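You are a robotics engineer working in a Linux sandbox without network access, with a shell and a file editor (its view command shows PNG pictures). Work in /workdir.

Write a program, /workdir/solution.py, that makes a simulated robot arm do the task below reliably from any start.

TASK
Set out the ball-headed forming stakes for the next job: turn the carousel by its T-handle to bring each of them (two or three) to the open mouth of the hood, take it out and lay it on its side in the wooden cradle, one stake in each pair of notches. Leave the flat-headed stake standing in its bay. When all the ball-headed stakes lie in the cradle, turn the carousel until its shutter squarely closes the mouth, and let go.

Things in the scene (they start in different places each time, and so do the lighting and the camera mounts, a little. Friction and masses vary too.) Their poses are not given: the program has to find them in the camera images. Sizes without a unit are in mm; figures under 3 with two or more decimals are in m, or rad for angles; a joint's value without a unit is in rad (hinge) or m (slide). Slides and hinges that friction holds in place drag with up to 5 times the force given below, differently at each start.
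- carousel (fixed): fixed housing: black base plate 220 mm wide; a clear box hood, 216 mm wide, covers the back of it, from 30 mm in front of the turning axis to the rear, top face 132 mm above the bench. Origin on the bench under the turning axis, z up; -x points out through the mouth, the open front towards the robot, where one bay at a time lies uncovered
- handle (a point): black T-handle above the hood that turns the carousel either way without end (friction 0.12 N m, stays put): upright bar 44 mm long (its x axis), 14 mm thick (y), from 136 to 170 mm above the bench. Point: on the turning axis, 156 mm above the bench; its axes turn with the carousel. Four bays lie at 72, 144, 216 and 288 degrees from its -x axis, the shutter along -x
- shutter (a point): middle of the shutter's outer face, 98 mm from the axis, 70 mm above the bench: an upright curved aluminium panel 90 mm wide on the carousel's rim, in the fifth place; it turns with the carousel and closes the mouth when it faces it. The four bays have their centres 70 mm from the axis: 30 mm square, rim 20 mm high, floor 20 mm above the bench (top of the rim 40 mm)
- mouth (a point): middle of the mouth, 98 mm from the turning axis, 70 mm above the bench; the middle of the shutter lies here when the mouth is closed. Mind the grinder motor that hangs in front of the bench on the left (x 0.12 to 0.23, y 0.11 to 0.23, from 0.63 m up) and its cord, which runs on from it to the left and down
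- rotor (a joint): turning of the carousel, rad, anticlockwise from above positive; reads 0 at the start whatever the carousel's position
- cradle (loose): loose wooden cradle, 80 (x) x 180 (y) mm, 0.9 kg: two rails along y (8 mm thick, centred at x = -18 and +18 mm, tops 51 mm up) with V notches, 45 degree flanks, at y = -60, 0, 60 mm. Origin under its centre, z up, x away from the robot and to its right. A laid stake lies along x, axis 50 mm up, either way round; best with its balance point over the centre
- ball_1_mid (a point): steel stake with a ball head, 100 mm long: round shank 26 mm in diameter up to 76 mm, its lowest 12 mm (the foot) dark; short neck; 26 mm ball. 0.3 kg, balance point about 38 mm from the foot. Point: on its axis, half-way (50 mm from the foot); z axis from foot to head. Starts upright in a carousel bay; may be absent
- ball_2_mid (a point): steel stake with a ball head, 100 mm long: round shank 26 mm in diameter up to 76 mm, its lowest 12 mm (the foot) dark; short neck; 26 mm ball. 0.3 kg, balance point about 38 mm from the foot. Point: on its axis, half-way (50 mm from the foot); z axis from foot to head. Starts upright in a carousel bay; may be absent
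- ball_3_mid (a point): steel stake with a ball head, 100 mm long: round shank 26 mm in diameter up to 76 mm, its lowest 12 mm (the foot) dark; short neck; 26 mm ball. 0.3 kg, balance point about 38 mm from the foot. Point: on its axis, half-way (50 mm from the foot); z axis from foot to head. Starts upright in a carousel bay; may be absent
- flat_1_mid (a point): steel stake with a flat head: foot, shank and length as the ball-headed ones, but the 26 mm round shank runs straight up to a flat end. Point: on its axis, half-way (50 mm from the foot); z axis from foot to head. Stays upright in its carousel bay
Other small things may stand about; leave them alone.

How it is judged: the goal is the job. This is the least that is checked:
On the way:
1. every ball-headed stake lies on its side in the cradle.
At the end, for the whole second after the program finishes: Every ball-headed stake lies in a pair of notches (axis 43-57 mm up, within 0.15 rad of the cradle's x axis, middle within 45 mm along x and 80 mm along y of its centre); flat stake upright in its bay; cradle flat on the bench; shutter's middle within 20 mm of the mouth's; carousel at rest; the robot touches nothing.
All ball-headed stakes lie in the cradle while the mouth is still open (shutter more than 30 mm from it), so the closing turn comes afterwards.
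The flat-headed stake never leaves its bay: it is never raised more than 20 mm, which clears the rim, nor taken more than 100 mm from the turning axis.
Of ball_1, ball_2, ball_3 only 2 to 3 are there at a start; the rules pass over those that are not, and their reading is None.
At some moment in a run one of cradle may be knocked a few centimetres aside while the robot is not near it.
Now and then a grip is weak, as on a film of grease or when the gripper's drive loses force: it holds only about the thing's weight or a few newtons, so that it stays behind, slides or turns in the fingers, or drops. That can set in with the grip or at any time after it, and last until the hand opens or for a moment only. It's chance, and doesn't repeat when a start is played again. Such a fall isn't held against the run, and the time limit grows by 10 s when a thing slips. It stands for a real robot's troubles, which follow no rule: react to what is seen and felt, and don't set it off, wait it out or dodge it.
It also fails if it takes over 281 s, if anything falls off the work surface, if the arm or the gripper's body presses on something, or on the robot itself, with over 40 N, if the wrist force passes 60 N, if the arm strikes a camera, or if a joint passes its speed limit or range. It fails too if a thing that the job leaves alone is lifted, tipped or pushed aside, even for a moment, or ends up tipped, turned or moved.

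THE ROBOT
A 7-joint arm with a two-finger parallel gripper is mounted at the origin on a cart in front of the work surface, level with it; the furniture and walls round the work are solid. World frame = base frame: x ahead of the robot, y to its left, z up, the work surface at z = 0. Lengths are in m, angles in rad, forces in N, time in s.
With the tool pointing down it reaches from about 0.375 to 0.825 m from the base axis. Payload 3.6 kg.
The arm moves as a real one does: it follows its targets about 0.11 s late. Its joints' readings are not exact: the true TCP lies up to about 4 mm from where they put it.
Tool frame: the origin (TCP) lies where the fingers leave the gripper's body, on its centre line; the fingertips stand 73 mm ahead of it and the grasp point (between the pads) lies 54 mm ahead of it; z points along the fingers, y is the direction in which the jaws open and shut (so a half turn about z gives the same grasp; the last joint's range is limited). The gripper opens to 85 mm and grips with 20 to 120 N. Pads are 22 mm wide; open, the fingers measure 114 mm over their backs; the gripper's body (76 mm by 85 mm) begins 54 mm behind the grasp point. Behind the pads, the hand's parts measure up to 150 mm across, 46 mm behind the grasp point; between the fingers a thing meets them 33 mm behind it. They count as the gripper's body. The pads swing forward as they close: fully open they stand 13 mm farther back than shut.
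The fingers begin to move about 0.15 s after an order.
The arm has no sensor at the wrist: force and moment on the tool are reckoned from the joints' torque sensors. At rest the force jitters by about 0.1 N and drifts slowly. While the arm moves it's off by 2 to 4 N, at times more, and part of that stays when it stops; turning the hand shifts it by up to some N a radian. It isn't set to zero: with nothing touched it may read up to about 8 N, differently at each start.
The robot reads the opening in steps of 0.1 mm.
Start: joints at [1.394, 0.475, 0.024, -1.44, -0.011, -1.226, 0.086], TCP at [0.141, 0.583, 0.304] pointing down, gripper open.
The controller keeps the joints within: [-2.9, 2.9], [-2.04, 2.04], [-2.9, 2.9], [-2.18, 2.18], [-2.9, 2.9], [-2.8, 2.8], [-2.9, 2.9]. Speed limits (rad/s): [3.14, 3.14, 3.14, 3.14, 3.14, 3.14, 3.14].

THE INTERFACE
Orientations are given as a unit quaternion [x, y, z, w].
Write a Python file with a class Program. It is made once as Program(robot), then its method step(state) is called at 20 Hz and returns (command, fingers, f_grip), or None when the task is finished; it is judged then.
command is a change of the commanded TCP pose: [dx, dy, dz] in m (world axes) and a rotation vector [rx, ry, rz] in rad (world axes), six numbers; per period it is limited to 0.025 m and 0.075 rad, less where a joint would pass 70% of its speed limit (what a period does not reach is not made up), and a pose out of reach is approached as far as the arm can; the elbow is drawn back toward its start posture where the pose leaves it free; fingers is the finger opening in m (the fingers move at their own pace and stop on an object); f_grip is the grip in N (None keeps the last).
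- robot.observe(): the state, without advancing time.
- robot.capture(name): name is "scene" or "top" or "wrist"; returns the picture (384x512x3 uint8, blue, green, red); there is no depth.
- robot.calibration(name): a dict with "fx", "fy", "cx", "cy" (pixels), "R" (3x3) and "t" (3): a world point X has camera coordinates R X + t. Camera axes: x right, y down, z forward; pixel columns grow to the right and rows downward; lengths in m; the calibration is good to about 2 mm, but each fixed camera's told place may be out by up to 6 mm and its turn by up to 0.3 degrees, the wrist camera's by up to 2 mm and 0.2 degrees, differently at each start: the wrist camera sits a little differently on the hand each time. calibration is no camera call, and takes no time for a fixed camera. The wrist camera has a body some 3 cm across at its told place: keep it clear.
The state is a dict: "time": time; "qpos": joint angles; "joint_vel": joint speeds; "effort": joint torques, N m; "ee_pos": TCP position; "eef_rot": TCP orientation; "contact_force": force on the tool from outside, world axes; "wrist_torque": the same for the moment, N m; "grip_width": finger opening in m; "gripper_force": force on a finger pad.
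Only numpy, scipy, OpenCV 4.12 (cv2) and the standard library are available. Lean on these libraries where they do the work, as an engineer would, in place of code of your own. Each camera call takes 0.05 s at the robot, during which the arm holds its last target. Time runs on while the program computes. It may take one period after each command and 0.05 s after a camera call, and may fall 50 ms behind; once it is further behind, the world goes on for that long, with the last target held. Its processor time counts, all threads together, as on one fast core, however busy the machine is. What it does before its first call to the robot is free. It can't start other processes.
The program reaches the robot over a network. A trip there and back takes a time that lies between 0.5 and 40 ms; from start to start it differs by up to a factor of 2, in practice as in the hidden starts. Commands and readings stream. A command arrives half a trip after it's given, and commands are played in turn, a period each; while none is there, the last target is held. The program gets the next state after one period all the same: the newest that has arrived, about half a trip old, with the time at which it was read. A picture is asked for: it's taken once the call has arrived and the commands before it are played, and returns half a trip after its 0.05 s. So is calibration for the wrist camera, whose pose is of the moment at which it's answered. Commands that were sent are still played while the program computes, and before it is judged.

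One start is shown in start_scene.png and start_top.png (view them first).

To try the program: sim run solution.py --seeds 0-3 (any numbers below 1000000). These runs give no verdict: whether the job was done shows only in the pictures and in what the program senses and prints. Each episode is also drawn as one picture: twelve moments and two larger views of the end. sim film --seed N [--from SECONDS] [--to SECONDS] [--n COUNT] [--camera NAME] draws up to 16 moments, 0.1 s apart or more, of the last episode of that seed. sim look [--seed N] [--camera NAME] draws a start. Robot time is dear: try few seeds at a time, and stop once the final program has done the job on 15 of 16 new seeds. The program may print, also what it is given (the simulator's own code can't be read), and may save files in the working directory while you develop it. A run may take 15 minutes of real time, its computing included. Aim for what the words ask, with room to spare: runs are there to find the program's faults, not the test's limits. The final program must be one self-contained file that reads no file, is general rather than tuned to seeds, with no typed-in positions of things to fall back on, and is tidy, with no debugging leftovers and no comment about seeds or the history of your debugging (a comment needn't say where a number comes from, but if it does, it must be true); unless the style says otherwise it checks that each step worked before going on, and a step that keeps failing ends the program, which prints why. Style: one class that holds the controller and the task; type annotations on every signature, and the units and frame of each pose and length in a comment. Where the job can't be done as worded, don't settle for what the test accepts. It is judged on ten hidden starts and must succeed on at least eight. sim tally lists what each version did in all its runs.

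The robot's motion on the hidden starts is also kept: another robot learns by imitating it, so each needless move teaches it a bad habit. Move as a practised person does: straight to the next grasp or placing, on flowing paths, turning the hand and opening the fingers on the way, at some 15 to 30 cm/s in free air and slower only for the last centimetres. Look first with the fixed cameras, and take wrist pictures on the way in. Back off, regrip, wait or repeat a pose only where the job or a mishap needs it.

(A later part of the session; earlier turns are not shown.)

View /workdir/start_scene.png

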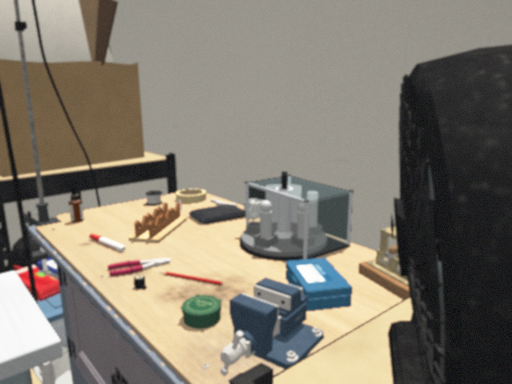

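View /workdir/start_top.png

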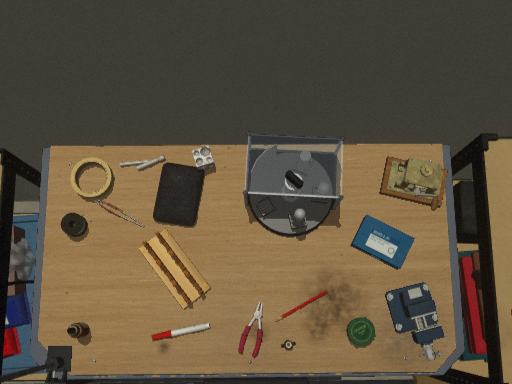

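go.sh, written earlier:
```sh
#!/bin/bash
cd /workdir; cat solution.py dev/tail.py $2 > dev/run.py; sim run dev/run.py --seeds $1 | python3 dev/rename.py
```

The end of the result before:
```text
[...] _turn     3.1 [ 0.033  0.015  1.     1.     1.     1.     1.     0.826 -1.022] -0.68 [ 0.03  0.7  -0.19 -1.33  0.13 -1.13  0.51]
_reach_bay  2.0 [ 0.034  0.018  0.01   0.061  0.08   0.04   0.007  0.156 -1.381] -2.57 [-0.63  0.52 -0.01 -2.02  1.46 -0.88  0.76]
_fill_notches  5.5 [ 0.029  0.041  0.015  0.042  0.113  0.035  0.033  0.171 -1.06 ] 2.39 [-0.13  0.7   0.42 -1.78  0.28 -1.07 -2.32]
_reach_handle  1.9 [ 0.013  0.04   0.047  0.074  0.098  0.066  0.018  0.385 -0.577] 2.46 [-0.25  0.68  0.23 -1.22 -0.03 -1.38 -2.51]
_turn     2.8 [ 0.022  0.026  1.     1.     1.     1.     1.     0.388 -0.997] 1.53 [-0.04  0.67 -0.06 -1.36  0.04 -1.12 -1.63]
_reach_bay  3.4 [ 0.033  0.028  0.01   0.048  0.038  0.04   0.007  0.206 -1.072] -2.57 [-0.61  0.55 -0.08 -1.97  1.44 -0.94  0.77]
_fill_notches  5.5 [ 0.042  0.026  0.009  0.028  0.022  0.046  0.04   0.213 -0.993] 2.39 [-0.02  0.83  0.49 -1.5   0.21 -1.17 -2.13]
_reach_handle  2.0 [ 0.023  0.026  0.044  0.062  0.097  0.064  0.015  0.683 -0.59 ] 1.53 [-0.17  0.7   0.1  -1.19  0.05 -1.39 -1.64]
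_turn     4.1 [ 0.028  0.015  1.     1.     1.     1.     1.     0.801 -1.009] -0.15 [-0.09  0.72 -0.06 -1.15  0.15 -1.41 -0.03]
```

```bash
cd /workdir && cat -n solution.py | sed -n 1,480p
```

```bash
cd /workdir && cat -n solution.py | sed -n 481,740p
```

```bash
cd /workdir && cat -n solution.py | sed -n 741,1000p; cat dev/tail.py dev/f1.py dev/f2.py dev/go.sh; cat /tmp/d.py; cat dev/dry.py
```

```text
     1	"""Lays the ball-headed stakes of the carousel in the cradle and closes the shutter.
     2	
     3	Lengths are in m, angles in rad, forces in N, times in s. "World" is the robot's base frame.
     4	  hand pose   [x, y, z, spin, lean_x, lean_y], world: the grasp point; the heading of the tool's
     5	              x axis (the camera's side), not wrapped, so that it follows the last joint; and the
     6	              angle by which the wrist leans from the vertical towards +x and +y.
     7	  bench pose  [x, y, yaw], world: a thing's origin on the bench and the heading of its x axis.
     8	              A lying stake has its origin under its middle and its x axis along its length.
     9	"""
    10	import itertools
    11	from typing import Any, Callable, Generator, Optional, Sequence
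    12	
    13	import cv2
    14	import numpy as np
    15	from scipy.interpolate import BSpline
    16	from scipy.spatial.transform import Rotation
    17	from scipy.special import expit, softmax
    18	
    19	Array = np.ndarray
    20	View = dict[str, Any]  # a camera's calibration with its picture and the maps made from it
    21	Motion = Generator[Array, None, Any]  # yields one command a period
    22	
    23	# Robot
    24	PERIOD = 0.05  # s
    25	GRASP_AHEAD = 0.054  # m, TCP to grasp point along tool z
    26	SPEED, CREEP, TOUCH = 0.29, 0.06, 0.022  # m/s: in free air, at a wrist picture, feeling for contact
    27	SPIN_RATE, TURN_RATE = 1.42, 0.9  # rad/s, in free air and with the handle
    28	ACCELERATION, CORNERING = 0.55, 1.2  # m/s^2, along and across the path
    29	SPIN_LIMIT = 2.68  # rad, spin of the upright hand that the last joint allows with a margin
    30	CLEAR_LEAN = np.array([0.3, -0.6])  # rad, world: a lean of the wrist that keeps the elbow off the grinder
    31	CRASH_FORCE = 30.0  # N
    32	OPENING = 0.042  # m, of the fingers on their way to a stake or the handle
    33	FINGER_ROW = 245  # the open fingers hide the wrist picture from this row down
    34	ATTEMPTS, MOST_STEPS = 7, 24  # for each stake; of the whole job
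    35	
    36	# Carousel (its own frame)
    37	BAY_RADIUS, BAY_PITCH = 0.070, 2 * np.pi / 5  # m, rad
    38	SHUTTER, BAYS = 0, (1, 2, 3, 4)  # places, anticlockwise
    39	HANDLE_HEIGHT = 0.162  # m, grasp point above the bench
    40	# Where a place is brought, in rad anticlockwise from the middle of the mouth: (least, aim, most).
    41	# The hand comes from the right, so bay 4 goes further to take the shutter out of its way.
    42	STOPS = {0: (-0.1, 0.0, 0.1), 1: (-0.05, 0.1, 0.45), 2: (-0.05, 0.1, 0.45),
    43	         3: (-0.05, 0.1, 0.45), 4: (0.3, 0.42, 0.54)}
    44	
    45	# Stake (m along its axis from the foot)
    46	RADIUS, SHANK, BALL_CENTRE, LENGTH, BALANCE = 0.013, 0.076, 0.087, 0.100, 0.038
    47	FLOOR = 0.020  # m, foot above the bench in a bay
    48	HOLD, FOOT_HOLD = 0.076, 0.008  # where the tool's axis crosses it, the wrist at the head or the foot
    49	HOLD_AHEAD = 0.009  # m, that crossing ahead of the grasp point along tool z
    50	HOLD_ANGLE = np.radians(55)  # between the tool's axis and the stake's
    51	LYING_LEAN = np.pi / 2 - HOLD_ANGLE  # rad, of the wrist when the held stake is level
    52	SIDE_ANGLE = 0.72  # rad, approach right of the carousel's front; straight on is inside the reach
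    53	
    54	# Cradle (its own frame)
    55	NOTCHES = (0.0, -0.06, 0.06)  # m along y, in the order of filling
    56	LAID_HEIGHT = 0.050  # m, axis of a laid stake
    57	LAID_HOLD = HOLD - BALANCE  # m along x: the balance point is central, the fingers just clear the rail
    58	
    59	# Hand poses that lead from the start to the bench. The grinder's motor, shaft and pole bar the
    60	# direct way, so the arm leans back, turns over its own base and unfolds on their right.
    61	ROUND_THE_GRINDER = np.array([
    62	    [0.05, 0.31, 0.37, 1.48, 0.06, 0.15], [0.03, 0.12, 0.51, 1.48, 0.06, -0.01],
    63	    [0.08, -0.09, 0.44, 0.50, 0.09, -0.29], [0.01, -0.06, 0.49, -2.08, -0.48, 0.11],
    64	    [0.30, -0.20, 0.38, -1.78, 0.20, -0.85]])
    65	
    66	
    67	class Program:
    68	    """Controller and task. Motions are generators that yield one command a period."""
    69	
    70	    def __init__(self, robot: Any) -> None:
    71	        self.robot = robot
    72	        self.job = self._job()
    73	        self.state: dict[str, Any] = {}
    74	        self.pose = np.zeros(6)  # commanded hand pose
    75	        self.speed = 0.0  # m/s along the commanded path
    76	        self.opening, self.grip = 0.085, 60.0  # m, N
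    77	        self.held: Optional[float] = None  # m, the fingers' width on what they hold
    78	        self.far_end = HOLD  # m, from the fingers to the held stake's end that points away
    79	        self.sag = 0.0  # m by which the held stake, when level, lies lower than in the usual grip
    80	        self.askew = False  # the held stake is at another angle than in the usual grip
    81	        self.lens: dict[str, Any] = {}  # the wrist camera's calibration
    82	        self.mount = np.eye(4)  # wrist camera to tool frame, m
    83	        self.steel_at_start = np.zeros(0, bool)  # mask of the top picture
    84	        self.carousel = np.zeros(3)  # bench pose of the rotor; the shutter lies along its -x
    85	        self.hood_yaw = 0.0  # rad, world
    86	        self.cradle = np.zeros(3)  # bench pose
    87	        self.evidence = np.zeros((5, 2))  # log odds for each place: a stake; its head is a ball
    88	        self.taken: set[int] = set()  # bays
    89	        self.filled: list[float] = []  # notches, m along the cradle's y
    90	        self.handle_solid = np.vstack([
    91	            self._grid([-0.022, 0.022], [-0.004, 0.004], [0.138, 0.168]),
    92	            self._grid([-0.019, 0.019], [-0.007, 0.007], [0.136, 0.170])])  # m, rotor frame
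    93	
    94	    def step(self, state: dict[str, Any]) -> Optional[tuple[Array, float, float]]:
    95	        self.state = state
    96	        try:
    97	            return next(self.job), self.opening, self.grip
    98	        except StopIteration:
    99	            return None
   100	        except RuntimeError as error:
   101	            self._report(f"stopped: {error}")
   102	            return None
   103	
   104	    def _report(self, message: str) -> None:
   105	        print(f"{self.state['time']:.1f} s: {message}")
   106	
   107	    # ------------------------------------------------------------------ plan
   108	
   109	    def _job(self) -> Motion:
   110	        self._survey()
   111	        lookout = np.r_[self.carousel[:2] + [-0.04, -0.05], 0.27, -1.5, -0.2, -0.45]
   112	        yield from self._move(*ROUND_THE_GRINDER, lookout, arrive=CREEP)
   113	        self._look_at_carousel(0.015, 0.0)
   114	        for _ in range(MOST_STEPS):
   115	            place, spin, turn = self._plan()
   116	            if turn and self._over_handle() and abs(spin - self.pose[3]) < 0.8:
   117	                yield from self._turn(spin, turn, check=place == SHUTTER)
   118	            elif turn:
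   119	                yield from self._reach_handle(spin)
   120	            elif place != SHUTTER:
   121	                yield from self._set_out(place)
   122	            else:
   123	                self._look_at_cradle(self._view("top"))  # a knock may have thrown a stake out
   124	                if len(self.filled) < len(self.taken):
   125	                    yield from self._fill_notches(None)
   126	                    yield from self._move(self._shifted(self.pose, back=0.06, up=0.02))
   127	                self._report(f"done: {len(self.filled)} stakes laid, the mouth is closed")
   128	                return
   129	        raise RuntimeError("the carousel does not get to where it is needed")
   130	
   131	    def _ball_chances(self) -> Array:
   132	        """For each place the chance of a ball-headed stake: one bay is flat, one may be empty."""
   133	        there, ball = self.evidence.T
   134	        layouts = [(flat, empty) for flat in BAYS for empty in (SHUTTER, *BAYS) if empty != flat]
   135	        balls = np.array([[place not in (SHUTTER, *layout) for place in range(5)] for layout in layouts])
   136	        return softmax(balls @ np.minimum(ball, 0)
   137	                       + [min(-ball[flat], 0) - there[empty] for flat, empty in layouts]) @ balls
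   138	
   139	    def _plan(self) -> tuple[int, float, float]:
   140	        """First step of the order with the least turning: place, spin to grip at, turn (rad)."""
   141	        chances = self._ball_chances()
   142	        chances[list(self.taken)] = 0.0
   143	        left = [bay for bay in BAYS if chances[bay] > 0.5] or [bay for bay in BAYS if chances[bay] > 0.02]
   144	        best = (np.inf, (SHUTTER, 0.0, 0.0))
   145	        for order in itertools.permutations(left):
   146	            total = 30 * (1 - chances[order[0]]) if order else 0.0  # doubtful bays come last
   147	            rotor, spin, steps = self.carousel[2], self.pose[3], []
   148	            for place in (*order, SHUTTER):
   149	                cost, grip_spin, turn = self._best_turn(place, rotor, spin)
   150	                steps.append((place, grip_spin, turn))
   151	                rotor, spin, total = rotor + turn, self.cradle[2] + np.pi, total + cost
   152	            best = min(best, (total, steps[0]))
   153	        return best[1]
   154	
   155	    def _best_turn(self, place: int, rotor: float, spin: float) -> tuple[float, float, float]:
   156	        """Cost, spin to grip at and turn that bring a place to the mouth (all angles rad, world)."""
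   157	        least, aim, most = STOPS[place]
   158	        offset = self._wrap(rotor + place * BAY_PITCH - self.hood_yaw)
   159	        onward = 0.0 if place == SHUTTER else 1.0
   160	        take_spin = self._approach_heading() - np.pi
   161	        if least <= offset <= most:
   162	            return onward * abs(spin - take_spin), spin, 0.0
   163	        short = self._wrap(aim - offset)
   164	        turns = [(0.0, short), (0.0, short - np.copysign(2 * np.pi, short)),
   165	                 (10.0, float(np.clip(short, -2.0, 2.0)))]  # the last needs a second grip
   166	        options = []
   167	        for (cost, turn), grip in itertools.product(turns, self._wrap(rotor) + np.pi * np.arange(-1, 2)):
   168	            if max(abs(grip), abs(grip + turn)) < SPIN_LIMIT:
   169	                clockwise = max(spin, grip) - min(grip, grip + turn)  # swings the elbow to the grinder
   170	                cost += 1.5 + 1.3 * (abs(grip - spin) + abs(turn)) + 3 * max(0.0, clockwise - 3.2)
   171	                options.append((cost + onward * abs(grip + turn - take_spin), grip, turn))
   172	        return min(options)
   173	
   174	    # ---------------------------------------------------------------- handle
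   175	
   176	    def _over_handle(self) -> bool:
   177	        return bool(np.linalg.norm(self.pose[:2] - self.carousel[:2]) < 0.03)
   178	
   179	    def _reach_handle(self, spin: float) -> Motion:
   180	        """Brings the hand at `spin` (rad, world) to just above the handle and looks at it."""
   181	        start, hold = self.pose, np.r_[self.carousel[:2], HANDLE_HEIGHT, spin, 0.0, 0.0]
   182	        # The wrist leans out and to the right while it is high: that keeps the elbow off the motor.
   183	        via = [self._shifted(hold, up=0.075, lean=(0.2, -0.2))]
   184	        if self._over_handle():
   185	            via[:0] = [np.r_[start[:2], via[0][2], start[3:]]]
   186	        elif start[2] < 0.2:
   187	            via[:0] = [self._shifted(start, back=0.05, up=0.015),
   188	                       np.r_[(start + 0.35 * (hold - start))[:2], 0.23,
   189	                             start[3] + 0.4 * (spin - start[3]), 0.4, -0.45]]
   190	        self.opening = OPENING
   191	        yield from self._move(*via, self._shifted(hold, up=0.035, lean=(0.12, -0.12)), arrive=CREEP)
   192	        self._look_at_carousel(0.006, 0.3)
   193	
   194	    def _turn(self, spin: float, turn: float, check: bool) -> Motion:
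   195	        """Grips the handle at `spin`, turns it by `turn` (rad, world) and lets go.
   196	
   197	        With `check`, or if the handle did not follow, the hand then rises and looks at the result.
   198	        """
   199	        yield from self._move(np.r_[self.carousel[:2], HANDLE_HEIGHT, spin, 0.0, 0.0])
   200	        yield from self._wait(2)
   201	        free = self.state["contact_force"].copy()
   202	        yield from self._close(80.0)
   203	        yielded = np.zeros(6)  # m, world: how far the hand has given way to the turning axis
   204	        path = self._timed([self.pose, self.pose + [0, 0, 0, turn, 0, 0]], 0.0, SPEED, TURN_RATE)
   205	        for pose in (*path, *[path[-1]] * 3):
   206	            push = (self.state["contact_force"] - free)[:2]
   207	            slipped = not 0.009 < self.state["grip_width"] < 0.018 or np.linalg.norm(push) > 45.0
   208	            if slipped:
   209	                self._report("the handle does not follow the fingers")
   210	                break
   211	            yielded[:2] += 1.5e-5 * push * max(0.0, 1 - 3.0 / (np.linalg.norm(push) + 1e-6))
   212	            yield self._command(pose + yielded)
   213	        self.carousel[2] += self.pose[3] - spin
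   214	        yield from self._open()
   215	        if check or slipped:
   216	            yield from self._move(self._shifted(self.pose, up=0.04, lean=(0.12, -0.12)))
   217	            self._look_at_carousel(0.006, 0.8 if slipped else 0.2)
   218	
   219	    # ---------------------------------------------------------------- stakes
   220	
   221	    def _set_out(self, bay: int) -> Motion:
   222	        """Moves the stake of the bay at the mouth to the cradle, if it proves to have a ball head."""
   223	        yield from self._reach_bay(bay)
   224	        centre, self.evidence[bay] = self._look_at_bay(bay)
   225	        if self.evidence[bay].min() < 0:
   226	            self._report(f"bay {bay} has no ball-headed stake")
   227	            return
   228	        self.taken.add(bay)
   229	        self.evidence[bay] = 100.0
   230	        yield from self._grasp(self._standing_hold(centre))
   231	        yield from self._fill_notches(bay)
   232	
   233	    def _fill_notches(self, bay: Optional[int]) -> Motion:
   234	        """Sees to it that all stakes taken so far lie in the cradle; the last came from `bay`."""
   235	        for _ in range(ATTEMPTS):
   236	            if self.held and not self.askew:
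   237	                yield from self._lay()
   238	            if len(self.filled) == len(self.taken):
   239	                return
   240	            yield from self._put_down() if self.held else self._fetch(bay)
   241	        raise RuntimeError("a stake keeps getting away")
   242	
   243	    def _approach_heading(self) -> float:
   244	        """World heading (rad) in which the fingers point when they take a standing stake."""
< truncated lines 245-256 >
...roll` to the left of it (rad).
   257	        """
   258	        lean = tilt * self._unit(heading) + roll * self._unit(heading + np.pi / 2)
   259	        return self._shifted(np.r_[point, heading + np.pi, lean], back=HOLD_AHEAD)
   260	
   261	    def _reach_bay(self, bay: int) -> Motion:
   262	        """Brings the open fingers to just before the stake in the bay at the mouth."""
   263	        start, hold = self.pose, self._standing_hold(self._bay_centre(bay))
   264	        near, spin = self._shifted(hold, back=0.04, up=0.02), hold[3] - start[3]
   265	        via = [self._shifted(near, back=0.02, up=0.015)]
   266	        if abs(spin) > 0.3 or start[2] > 0.155:
   267	            via[:0] = [np.r_[hold[:3] + [-0.04, -0.06, 0.10], start[3] + 0.8 * spin, -0.2, -0.85]]
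   268	        if self._over_handle():
   269	            via[:0] = [np.r_[start[:2], HANDLE_HEIGHT + 0.045, start[3], 0.1, -0.15],
   270	                       np.r_[start[:2] - 0.01, HANDLE_HEIGHT + 0.06, start[3] + 0.25 * spin, 0.0, -0.5]]
   271	        self.opening = OPENING
   272	        yield from self._move(*via, near, arrive=CREEP)
   273	
   274	    def _grasp(self, hold: Array, far_end: float = HOLD, sag: float = 0.0) -> Motion:
   275	        """Closes the fingers on a stake at the hand pose `hold`, and notes how they hold it (m)."""
   276	        yield from self._move(hold, top=0.12)
   277	        yield from self._close(100.0)
   278	        width, force = self.state["grip_width"], self.state["gripper_force"]
   279	        self.held = width if 0.018 < width < 0.030 and force > 0.3 * self.grip else None
   280	        self.far_end, self.sag, self.askew = far_end, sag, False
   281	
   282	    def _lay(self) -> Motion:
   283	        """Lays the held stake in the next pair of notches, unless it gets away or hangs askew."""
   284	        notch = next(y for y in NOTCHES if y not in self.filled)
   285	        start, goal = self.pose, self._lay_pose(notch)
   286	        lifted, spin = self._shifted(start, up=0.04), goal[3] - start[3]
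   287	        near = self._shifted(goal, up=0.075)
   288	        via = [np.r_[start[:2] - [0.02, 0.0], 0.15, start[3], CLEAR_LEAN]]
   289	        if start[3] < 0:  # the stake stands, and the hand has most of a turn to make
   290	            midway = np.r_[start[:2] + [-0.07, 0.04], 0.19, start[3] + 0.3 * spin, -0.2, -0.8]
   291	            via = [self._shifted(lifted, back=0.04, up=0.01), midway,
   292	                   np.r_[0.6 * goal[:2] + 0.4 * midway[:2], 0.18, start[3] + 0.8 * spin, 0.25, -0.65]]
   293	        yield from self._move(lifted, *via, self._shifted(near, back=0.015, up=0.01), near, arrive=CREEP)
   294	        if not self.held:
   295	            return
   296	        view = self._view("wrist")
   297	        aside = self._stake_aside(view, *self._stake_in_hand(view))
   298	        if aside is None:
   299	            self._report("the stake has shifted in the fingers")
   300	            return
   301	        self._look_at_cradle(view)
   302	        goal = self._lay_pose(notch - aside)
   303	        yield from self._move(self._shifted(goal, up=0.035), self._shifted(goal, up=0.008),
   304	                              top=0.18, arrive=TOUCH)
   305	        if not self.held:
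   306	            return
   307	        yield from self._feel_down(goal[2] - 0.008)
   308	        yield from self._open()
   309	        laid = self._laid_pose(notch, LAID_HOLD + LENGTH / 2 - self.far_end)
   310	        if self._stake_aside(self._view("wrist"), laid, LAID_HEIGHT) is not None:
   311	            self.filled.append(notch)
   312	
   313	    def _lay_pose(self, notch: float) -> Array:
   314	        """Hand pose that holds the stake in the notches at `notch` (m along the cradle's y)."""
   315	        point = np.r_[self._laid_pose(notch, LAID_HOLD)[:2], LAID_HEIGHT + self.sag]
   316	        return self._lying_hold(point, self.cradle[2])
   317	
   318	    def _laid_pose(self, notch: float, along: float) -> Array:
   319	        """Bench pose at the point (`along`, `notch`) (m, cradle frame), turned as the cradle is."""
   320	        return np.r_[self._place(self.cradle, np.array([[along, notch, 0.0]]))[0, :2], self.cradle[2]]
   321	
   322	    # --------------------------------------------------------------- mishaps
   323	
   324	    def _put_down(self) -> Motion:
   325	        """Draws a stake that hangs askew down along the bench until it lies, and grips it anew."""
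   326	        heading = -np.pi / 2  # the strip in front of the carousel, towards the right, is free
   327	        start = np.r_[self.carousel[0] - 0.19, (self.carousel[1] + self.cradle[1]) / 2 - 0.03, 0.105]
   328	        above = self._lying_hold(start, heading)
   329	        clear = np.r_[self.pose[:2], max(self.pose[2], 0.09), self.pose[3], CLEAR_LEAN]
   330	        yield from self._move(self._shifted(self.pose, up=0.02), clear, above)
   331	        if not self.held:
   332	            return
   333	        self.opening = 2 * RADIUS - 0.0006  # a light grip, in which the stake can turn
   334	        yield from self._wait(2)
   335	        free = self.state["contact_force"][2]
   336	        for _ in range(75):
   337	            if self.pose[2] < RADIUS + 0.014:
   338	                break
   339	            sink = np.clip(1 - (self.state["contact_force"][2] - free) / 10, -1, 1)
   340	            yield self._command(self.pose + 0.035 * PERIOD * np.r_[self._unit(heading), -sink, 0, 0, 0])
   341	        yield from self._open()
   342	        middle = self.pose[:2] - (self.far_end - LENGTH / 2) * self._unit(heading)
   343	        yield from self._pick_up(np.r_[middle, heading])
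   344	
   345	    def _fetch(self, bay: Optional[int]) -> Motion:
   346	        """Finds a stake that got away, on the bench or still in its bay, and grips it."""
   347	        self._report("a stake is neither in the fingers nor in its notches")
   348	        self.opening = OPENING
   349	        if bay and np.linalg.norm(self.pose[:2] - self._bay_centre(bay)) < 0.04 and self.pose[3] < 0:
   350	            if (yield from self._regrip_in_bay(bay)):
   351	                return
   352	            bay = None
   353	        aside = np.r_[self.carousel[:2] + [-0.12, -0.15], 0.2, np.clip(self.pose[3], -2, 2), 0.0, -0.6]
   354	        yield from self._move(self._shifted(self.pose, back=0.05, up=max(0, 0.17 - self.pose[2])), aside)
   355	        stray = None
   356	        for _ in range(12):  # until it has stopped rolling
   357	            yield from self._wait(4)
   358	            top = self._view("top")
   359	            self._look_at_cradle(top)
   360	            last, stray = stray, self._find_stray(top)
   361	            if stray is None or (last is not None and np.linalg.norm(stray[:2] - last[:2]) < 0.004):
   362	                break
   363	        if stray is not None:
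   364	            yield from self._pick_up(stray)
   365	        elif not (bay and (yield from self._regrip_in_bay(bay))):
   366	            raise RuntimeError("the stake that got away neither lies on the bench nor stands in its bay")
   367	
   368	    def _regrip_in_bay(self, bay: int) -> Motion:
   369	        """Grips the stake again if it stayed in its bay; returns whether it did."""
   370	        yield from self._reach_bay(bay)
   371	        centre, odds = self._look_at_bay(bay)
   372	        if odds.min() > 0:
   373	            yield from self._grasp(self._standing_hold(centre))
   374	        return odds.min() > 0
   375	
   376	    def _pick_up(self, pose: Array) -> Motion:
   377	        """Grips a stake that lies near the bench pose, unless it has come to rest in a free notch."""
   378	        yaw, heading, tilt, roll = self._pick_stance(pose)
   379	        near = self._lying_hold(np.r_[pose[:2] + 0.035 * self._unit(yaw), 0.09], heading, tilt, roll)
   380	        near[4:] += 0.6 * (CLEAR_LEAN - near[4:])
   381	        via = [self._shifted(near, up=0.06)] if self.pose[2] > 0.1 else []
   382	        self.opening = OPENING + 0.035 * abs(yaw - heading)
   383	        yield from self._move(*via, near)
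   384	        yield from self._wait(2)
   385	        score, height, pose, at_foot = self._fit_lying(self._view("wrist"), np.r_[pose[:2], yaw])
   386	        if score < 0.45:
   387	            return
   388	        balance = pose[:2] + (1 if at_foot else -1) * (LENGTH / 2 - BALANCE) * self._unit(pose[2])
   389	        for notch in set(NOTCHES) - set(self.filled):
   390	            if (height == LAID_HEIGHT and abs(np.sin(pose[2] - self.cradle[2])) < 0.08
   391	                    and np.linalg.norm(balance - self._laid_pose(notch, 0.0)[:2]) < 0.015):
   392	                self.filled.append(notch)
   393	                return
   394	        far_end = LENGTH - FOOT_HOLD if at_foot else HOLD
   395	        point = np.r_[pose[:2] + (far_end - LENGTH / 2) * self._unit(pose[2]), height]
   396	        hold = self._lying_hold(point, heading, tilt, roll)
   397	        yield from self._move(self._shifted(hold, up=0.04), self._shifted(hold, up=0.016),
   398	                              top=0.2, arrive=TOUCH)
   399	        yield from self._feel_down(hold[2] + 0.001)
   400	        sag = self.pose[2] + 0.0025 - hold[2]  # the fingertips swing down as they close
   401	        yield from self._grasp(self._shifted(hold, up=sag), far_end, sag)
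   402	        self.askew = tilt < LYING_LEAN
   403	
   404	    def _pick_stance(self, pose: Array) -> Array:
   405	        """For a stake that lies at the bench pose: heading of the end to grip, and the hand's heading,
   406	        tilt and roll (rad, as in `_lying_hold`), as near the usual grip as the surroundings allow."""
   407	        ends = self._wrap(pose[2] + np.array([0.0, np.pi]) + 1.5) - 1.5
   408	        end, skew, tilt, roll = self._grid(ends, np.linspace(-0.5, 0.5, 11), np.linspace(0, LYING_LEAN, 5),
   409	                                           np.linspace(-0.3, 0.3, 7)).T
   410	        lean = (tilt * self._unit(end + skew) + roll * self._unit(end + skew + np.pi / 2)).T
   411	        point = pose[:2] + 0.03 * self._unit(end).T
   412	        hand, wrist = point + 0.15 * lean, point + 0.29 * lean
   413	        post = self._place(np.r_[self.carousel[:2], self.hood_yaw], np.array([[-0.03, 0.108, 0.0]]))[0, :2]
   414	        room = np.min([  # m, rough margins
   415	            np.linalg.norm(hand - self.carousel[:2], axis=1) - 0.16,  # hand to carousel
   416	            np.linalg.norm(hand - post, axis=1) - 0.075,  # hand to the hood's left corner
   417	            np.linalg.norm(wrist, axis=1) - 0.42,  # wrist to the inner edge of the reach
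   418	            wrist[:, 0] - np.minimum(wrist[:, 1], 0) + 0.2 * (lean ** 2).sum(axis=1) - 0.62,  # elbow to motor
   419	            lean @ [0.05, -0.05] + 0.12 * np.maximum(lean[:, 0], 0) - wrist[:, 1] - 0.05,  # arm to its shaft
   420	            np.arctan2(pose[1], pose[0]) - 0.45 - end - skew], axis=0)  # rad left to the last joint
   421	        unusual = 0.5 * (tilt < LYING_LEAN) + np.abs(skew) + np.abs(roll)
   422	        best = np.argmax(100 * np.minimum(room, 0.01) - unusual)
   423	        if room[best] < -0.015:
   424	            raise RuntimeError("the stake that got away lies where the hand cannot get at it")
   425	        return np.array([end, end + skew, tilt, roll])[:, best]
   426	
   427	    # ---------------------------------------------------------------- motion
   428	
   429	    def _move(self, *via: Array, top: float = SPEED, arrive: float = 0.0) -> Motion:
   430	        """Follows the spline that the hand poses `via` span; `top` and `arrive` are in m/s.
   431	
   432	        Brakes early if the fingers lose the stake they hold.
   433	        """
   434	        free, trail = self.state["contact_force"].copy(), [self.pose]
   435	        for pose in self._timed([self.pose, *via], arrive, top, SPIN_RATE):
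   436	            if np.linalg.norm(self.state["contact_force"] - free) > CRASH_FORCE:
   437	                for earlier in trail[:-9:-1]:
   438	                    yield self._command(earlier)
   439	                raise RuntimeError("the arm ran into something")
   440	            if self.held and self.state["grip_width"] < self.held - 0.006:
   441	                self.held, self.speed, stride = None, 0.0, pose - self.pose
   442	                for share in (0.8, 0.6, 0.4, 0.2):
   443	                    yield self._command(self.pose + share * stride)
   444	                return
   445	            trail.append(pose)
   446	            yield self._command(pose)
   447	        self.speed = arrive
   448	
   449	    def _feel_down(self, lowest: float) -> Motion:
   450	        """Lowers the hand until it meets something, at most to the height `lowest` (m, world)."""
   451	        free = self.state["contact_force"][2]
   452	        self.speed = 0.0
   453	        while self.pose[2] > lowest:
   454	            if self.state["contact_force"][2] - free > 4.0:
   455	                yield self._command(self._shifted(self.pose, up=0.002))  # the arm lags its target
   456	                return
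   457	            yield self._command(self._shifted(self.pose, up=-TOUCH * PERIOD))
   458	
   459	    def _timed(self, poses: Sequence[Array], arrive: float, top: float, rate: float) -> Array:
   460	        """One hand pose a period along a spline, within `top` m/s and `rate` rad/s."""
   461	        degree = min(3, len(poses) - 1)
   462	        knots = np.r_[[0] * degree, np.linspace(0, 1, len(poses) - degree + 1), [1] * degree]
   463	        path = BSpline(knots, np.array(poses), degree)(np.linspace(0, 1, 200))
   464	        turns, moves = self._rotation(path), np.diff(path[:, :3], axis=0)
   465	        steps = np.maximum(np.linalg.norm(moves, axis=1),
   466	                           (turns[1:] * turns[:-1].inv()).magnitude() * SPEED / rate) + 1e-9
   467	        bend = np.linalg.norm(np.diff(moves / steps[:, None], axis=0), axis=1) / steps[1:]
   468	        caps = np.r_[self.speed, np.minimum(top, np.sqrt(CORNERING / (bend + 1e-9))), arrive]
   469	        along = np.r_[0, np.cumsum(steps)]
   470	        speeds = np.sqrt((caps ** 2 + 2 * ACCELERATION * np.abs(along[:, None] - along)).min(axis=1))
   471	        times = np.r_[0, np.cumsum(2 * steps / (speeds[1:] + speeds[:-1]))]
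   472	        ticks = np.linspace(0, times[-1], int(np.ceil(times[-1] / PERIOD)) + 1)[1:]
   473	        return np.stack([np.interp(ticks, times, column) for column in path.T], axis=1)
   474	
   475	    def _command(self, pose: Array) -> Array:
   476	        """The change of TCP pose (m, rad, world) from the commanded hand pose to `pose`."""
   477	        old, new = self._rotation(self.pose), self._rotation(pose)
   478	        ahead = [0.0, 0.0, GRASP_AHEAD]
   479	        shift = pose[:3] - new.apply(ahead) - self.pose[:3] + old.apply(ahead)
   480	        self.pose = pose
```

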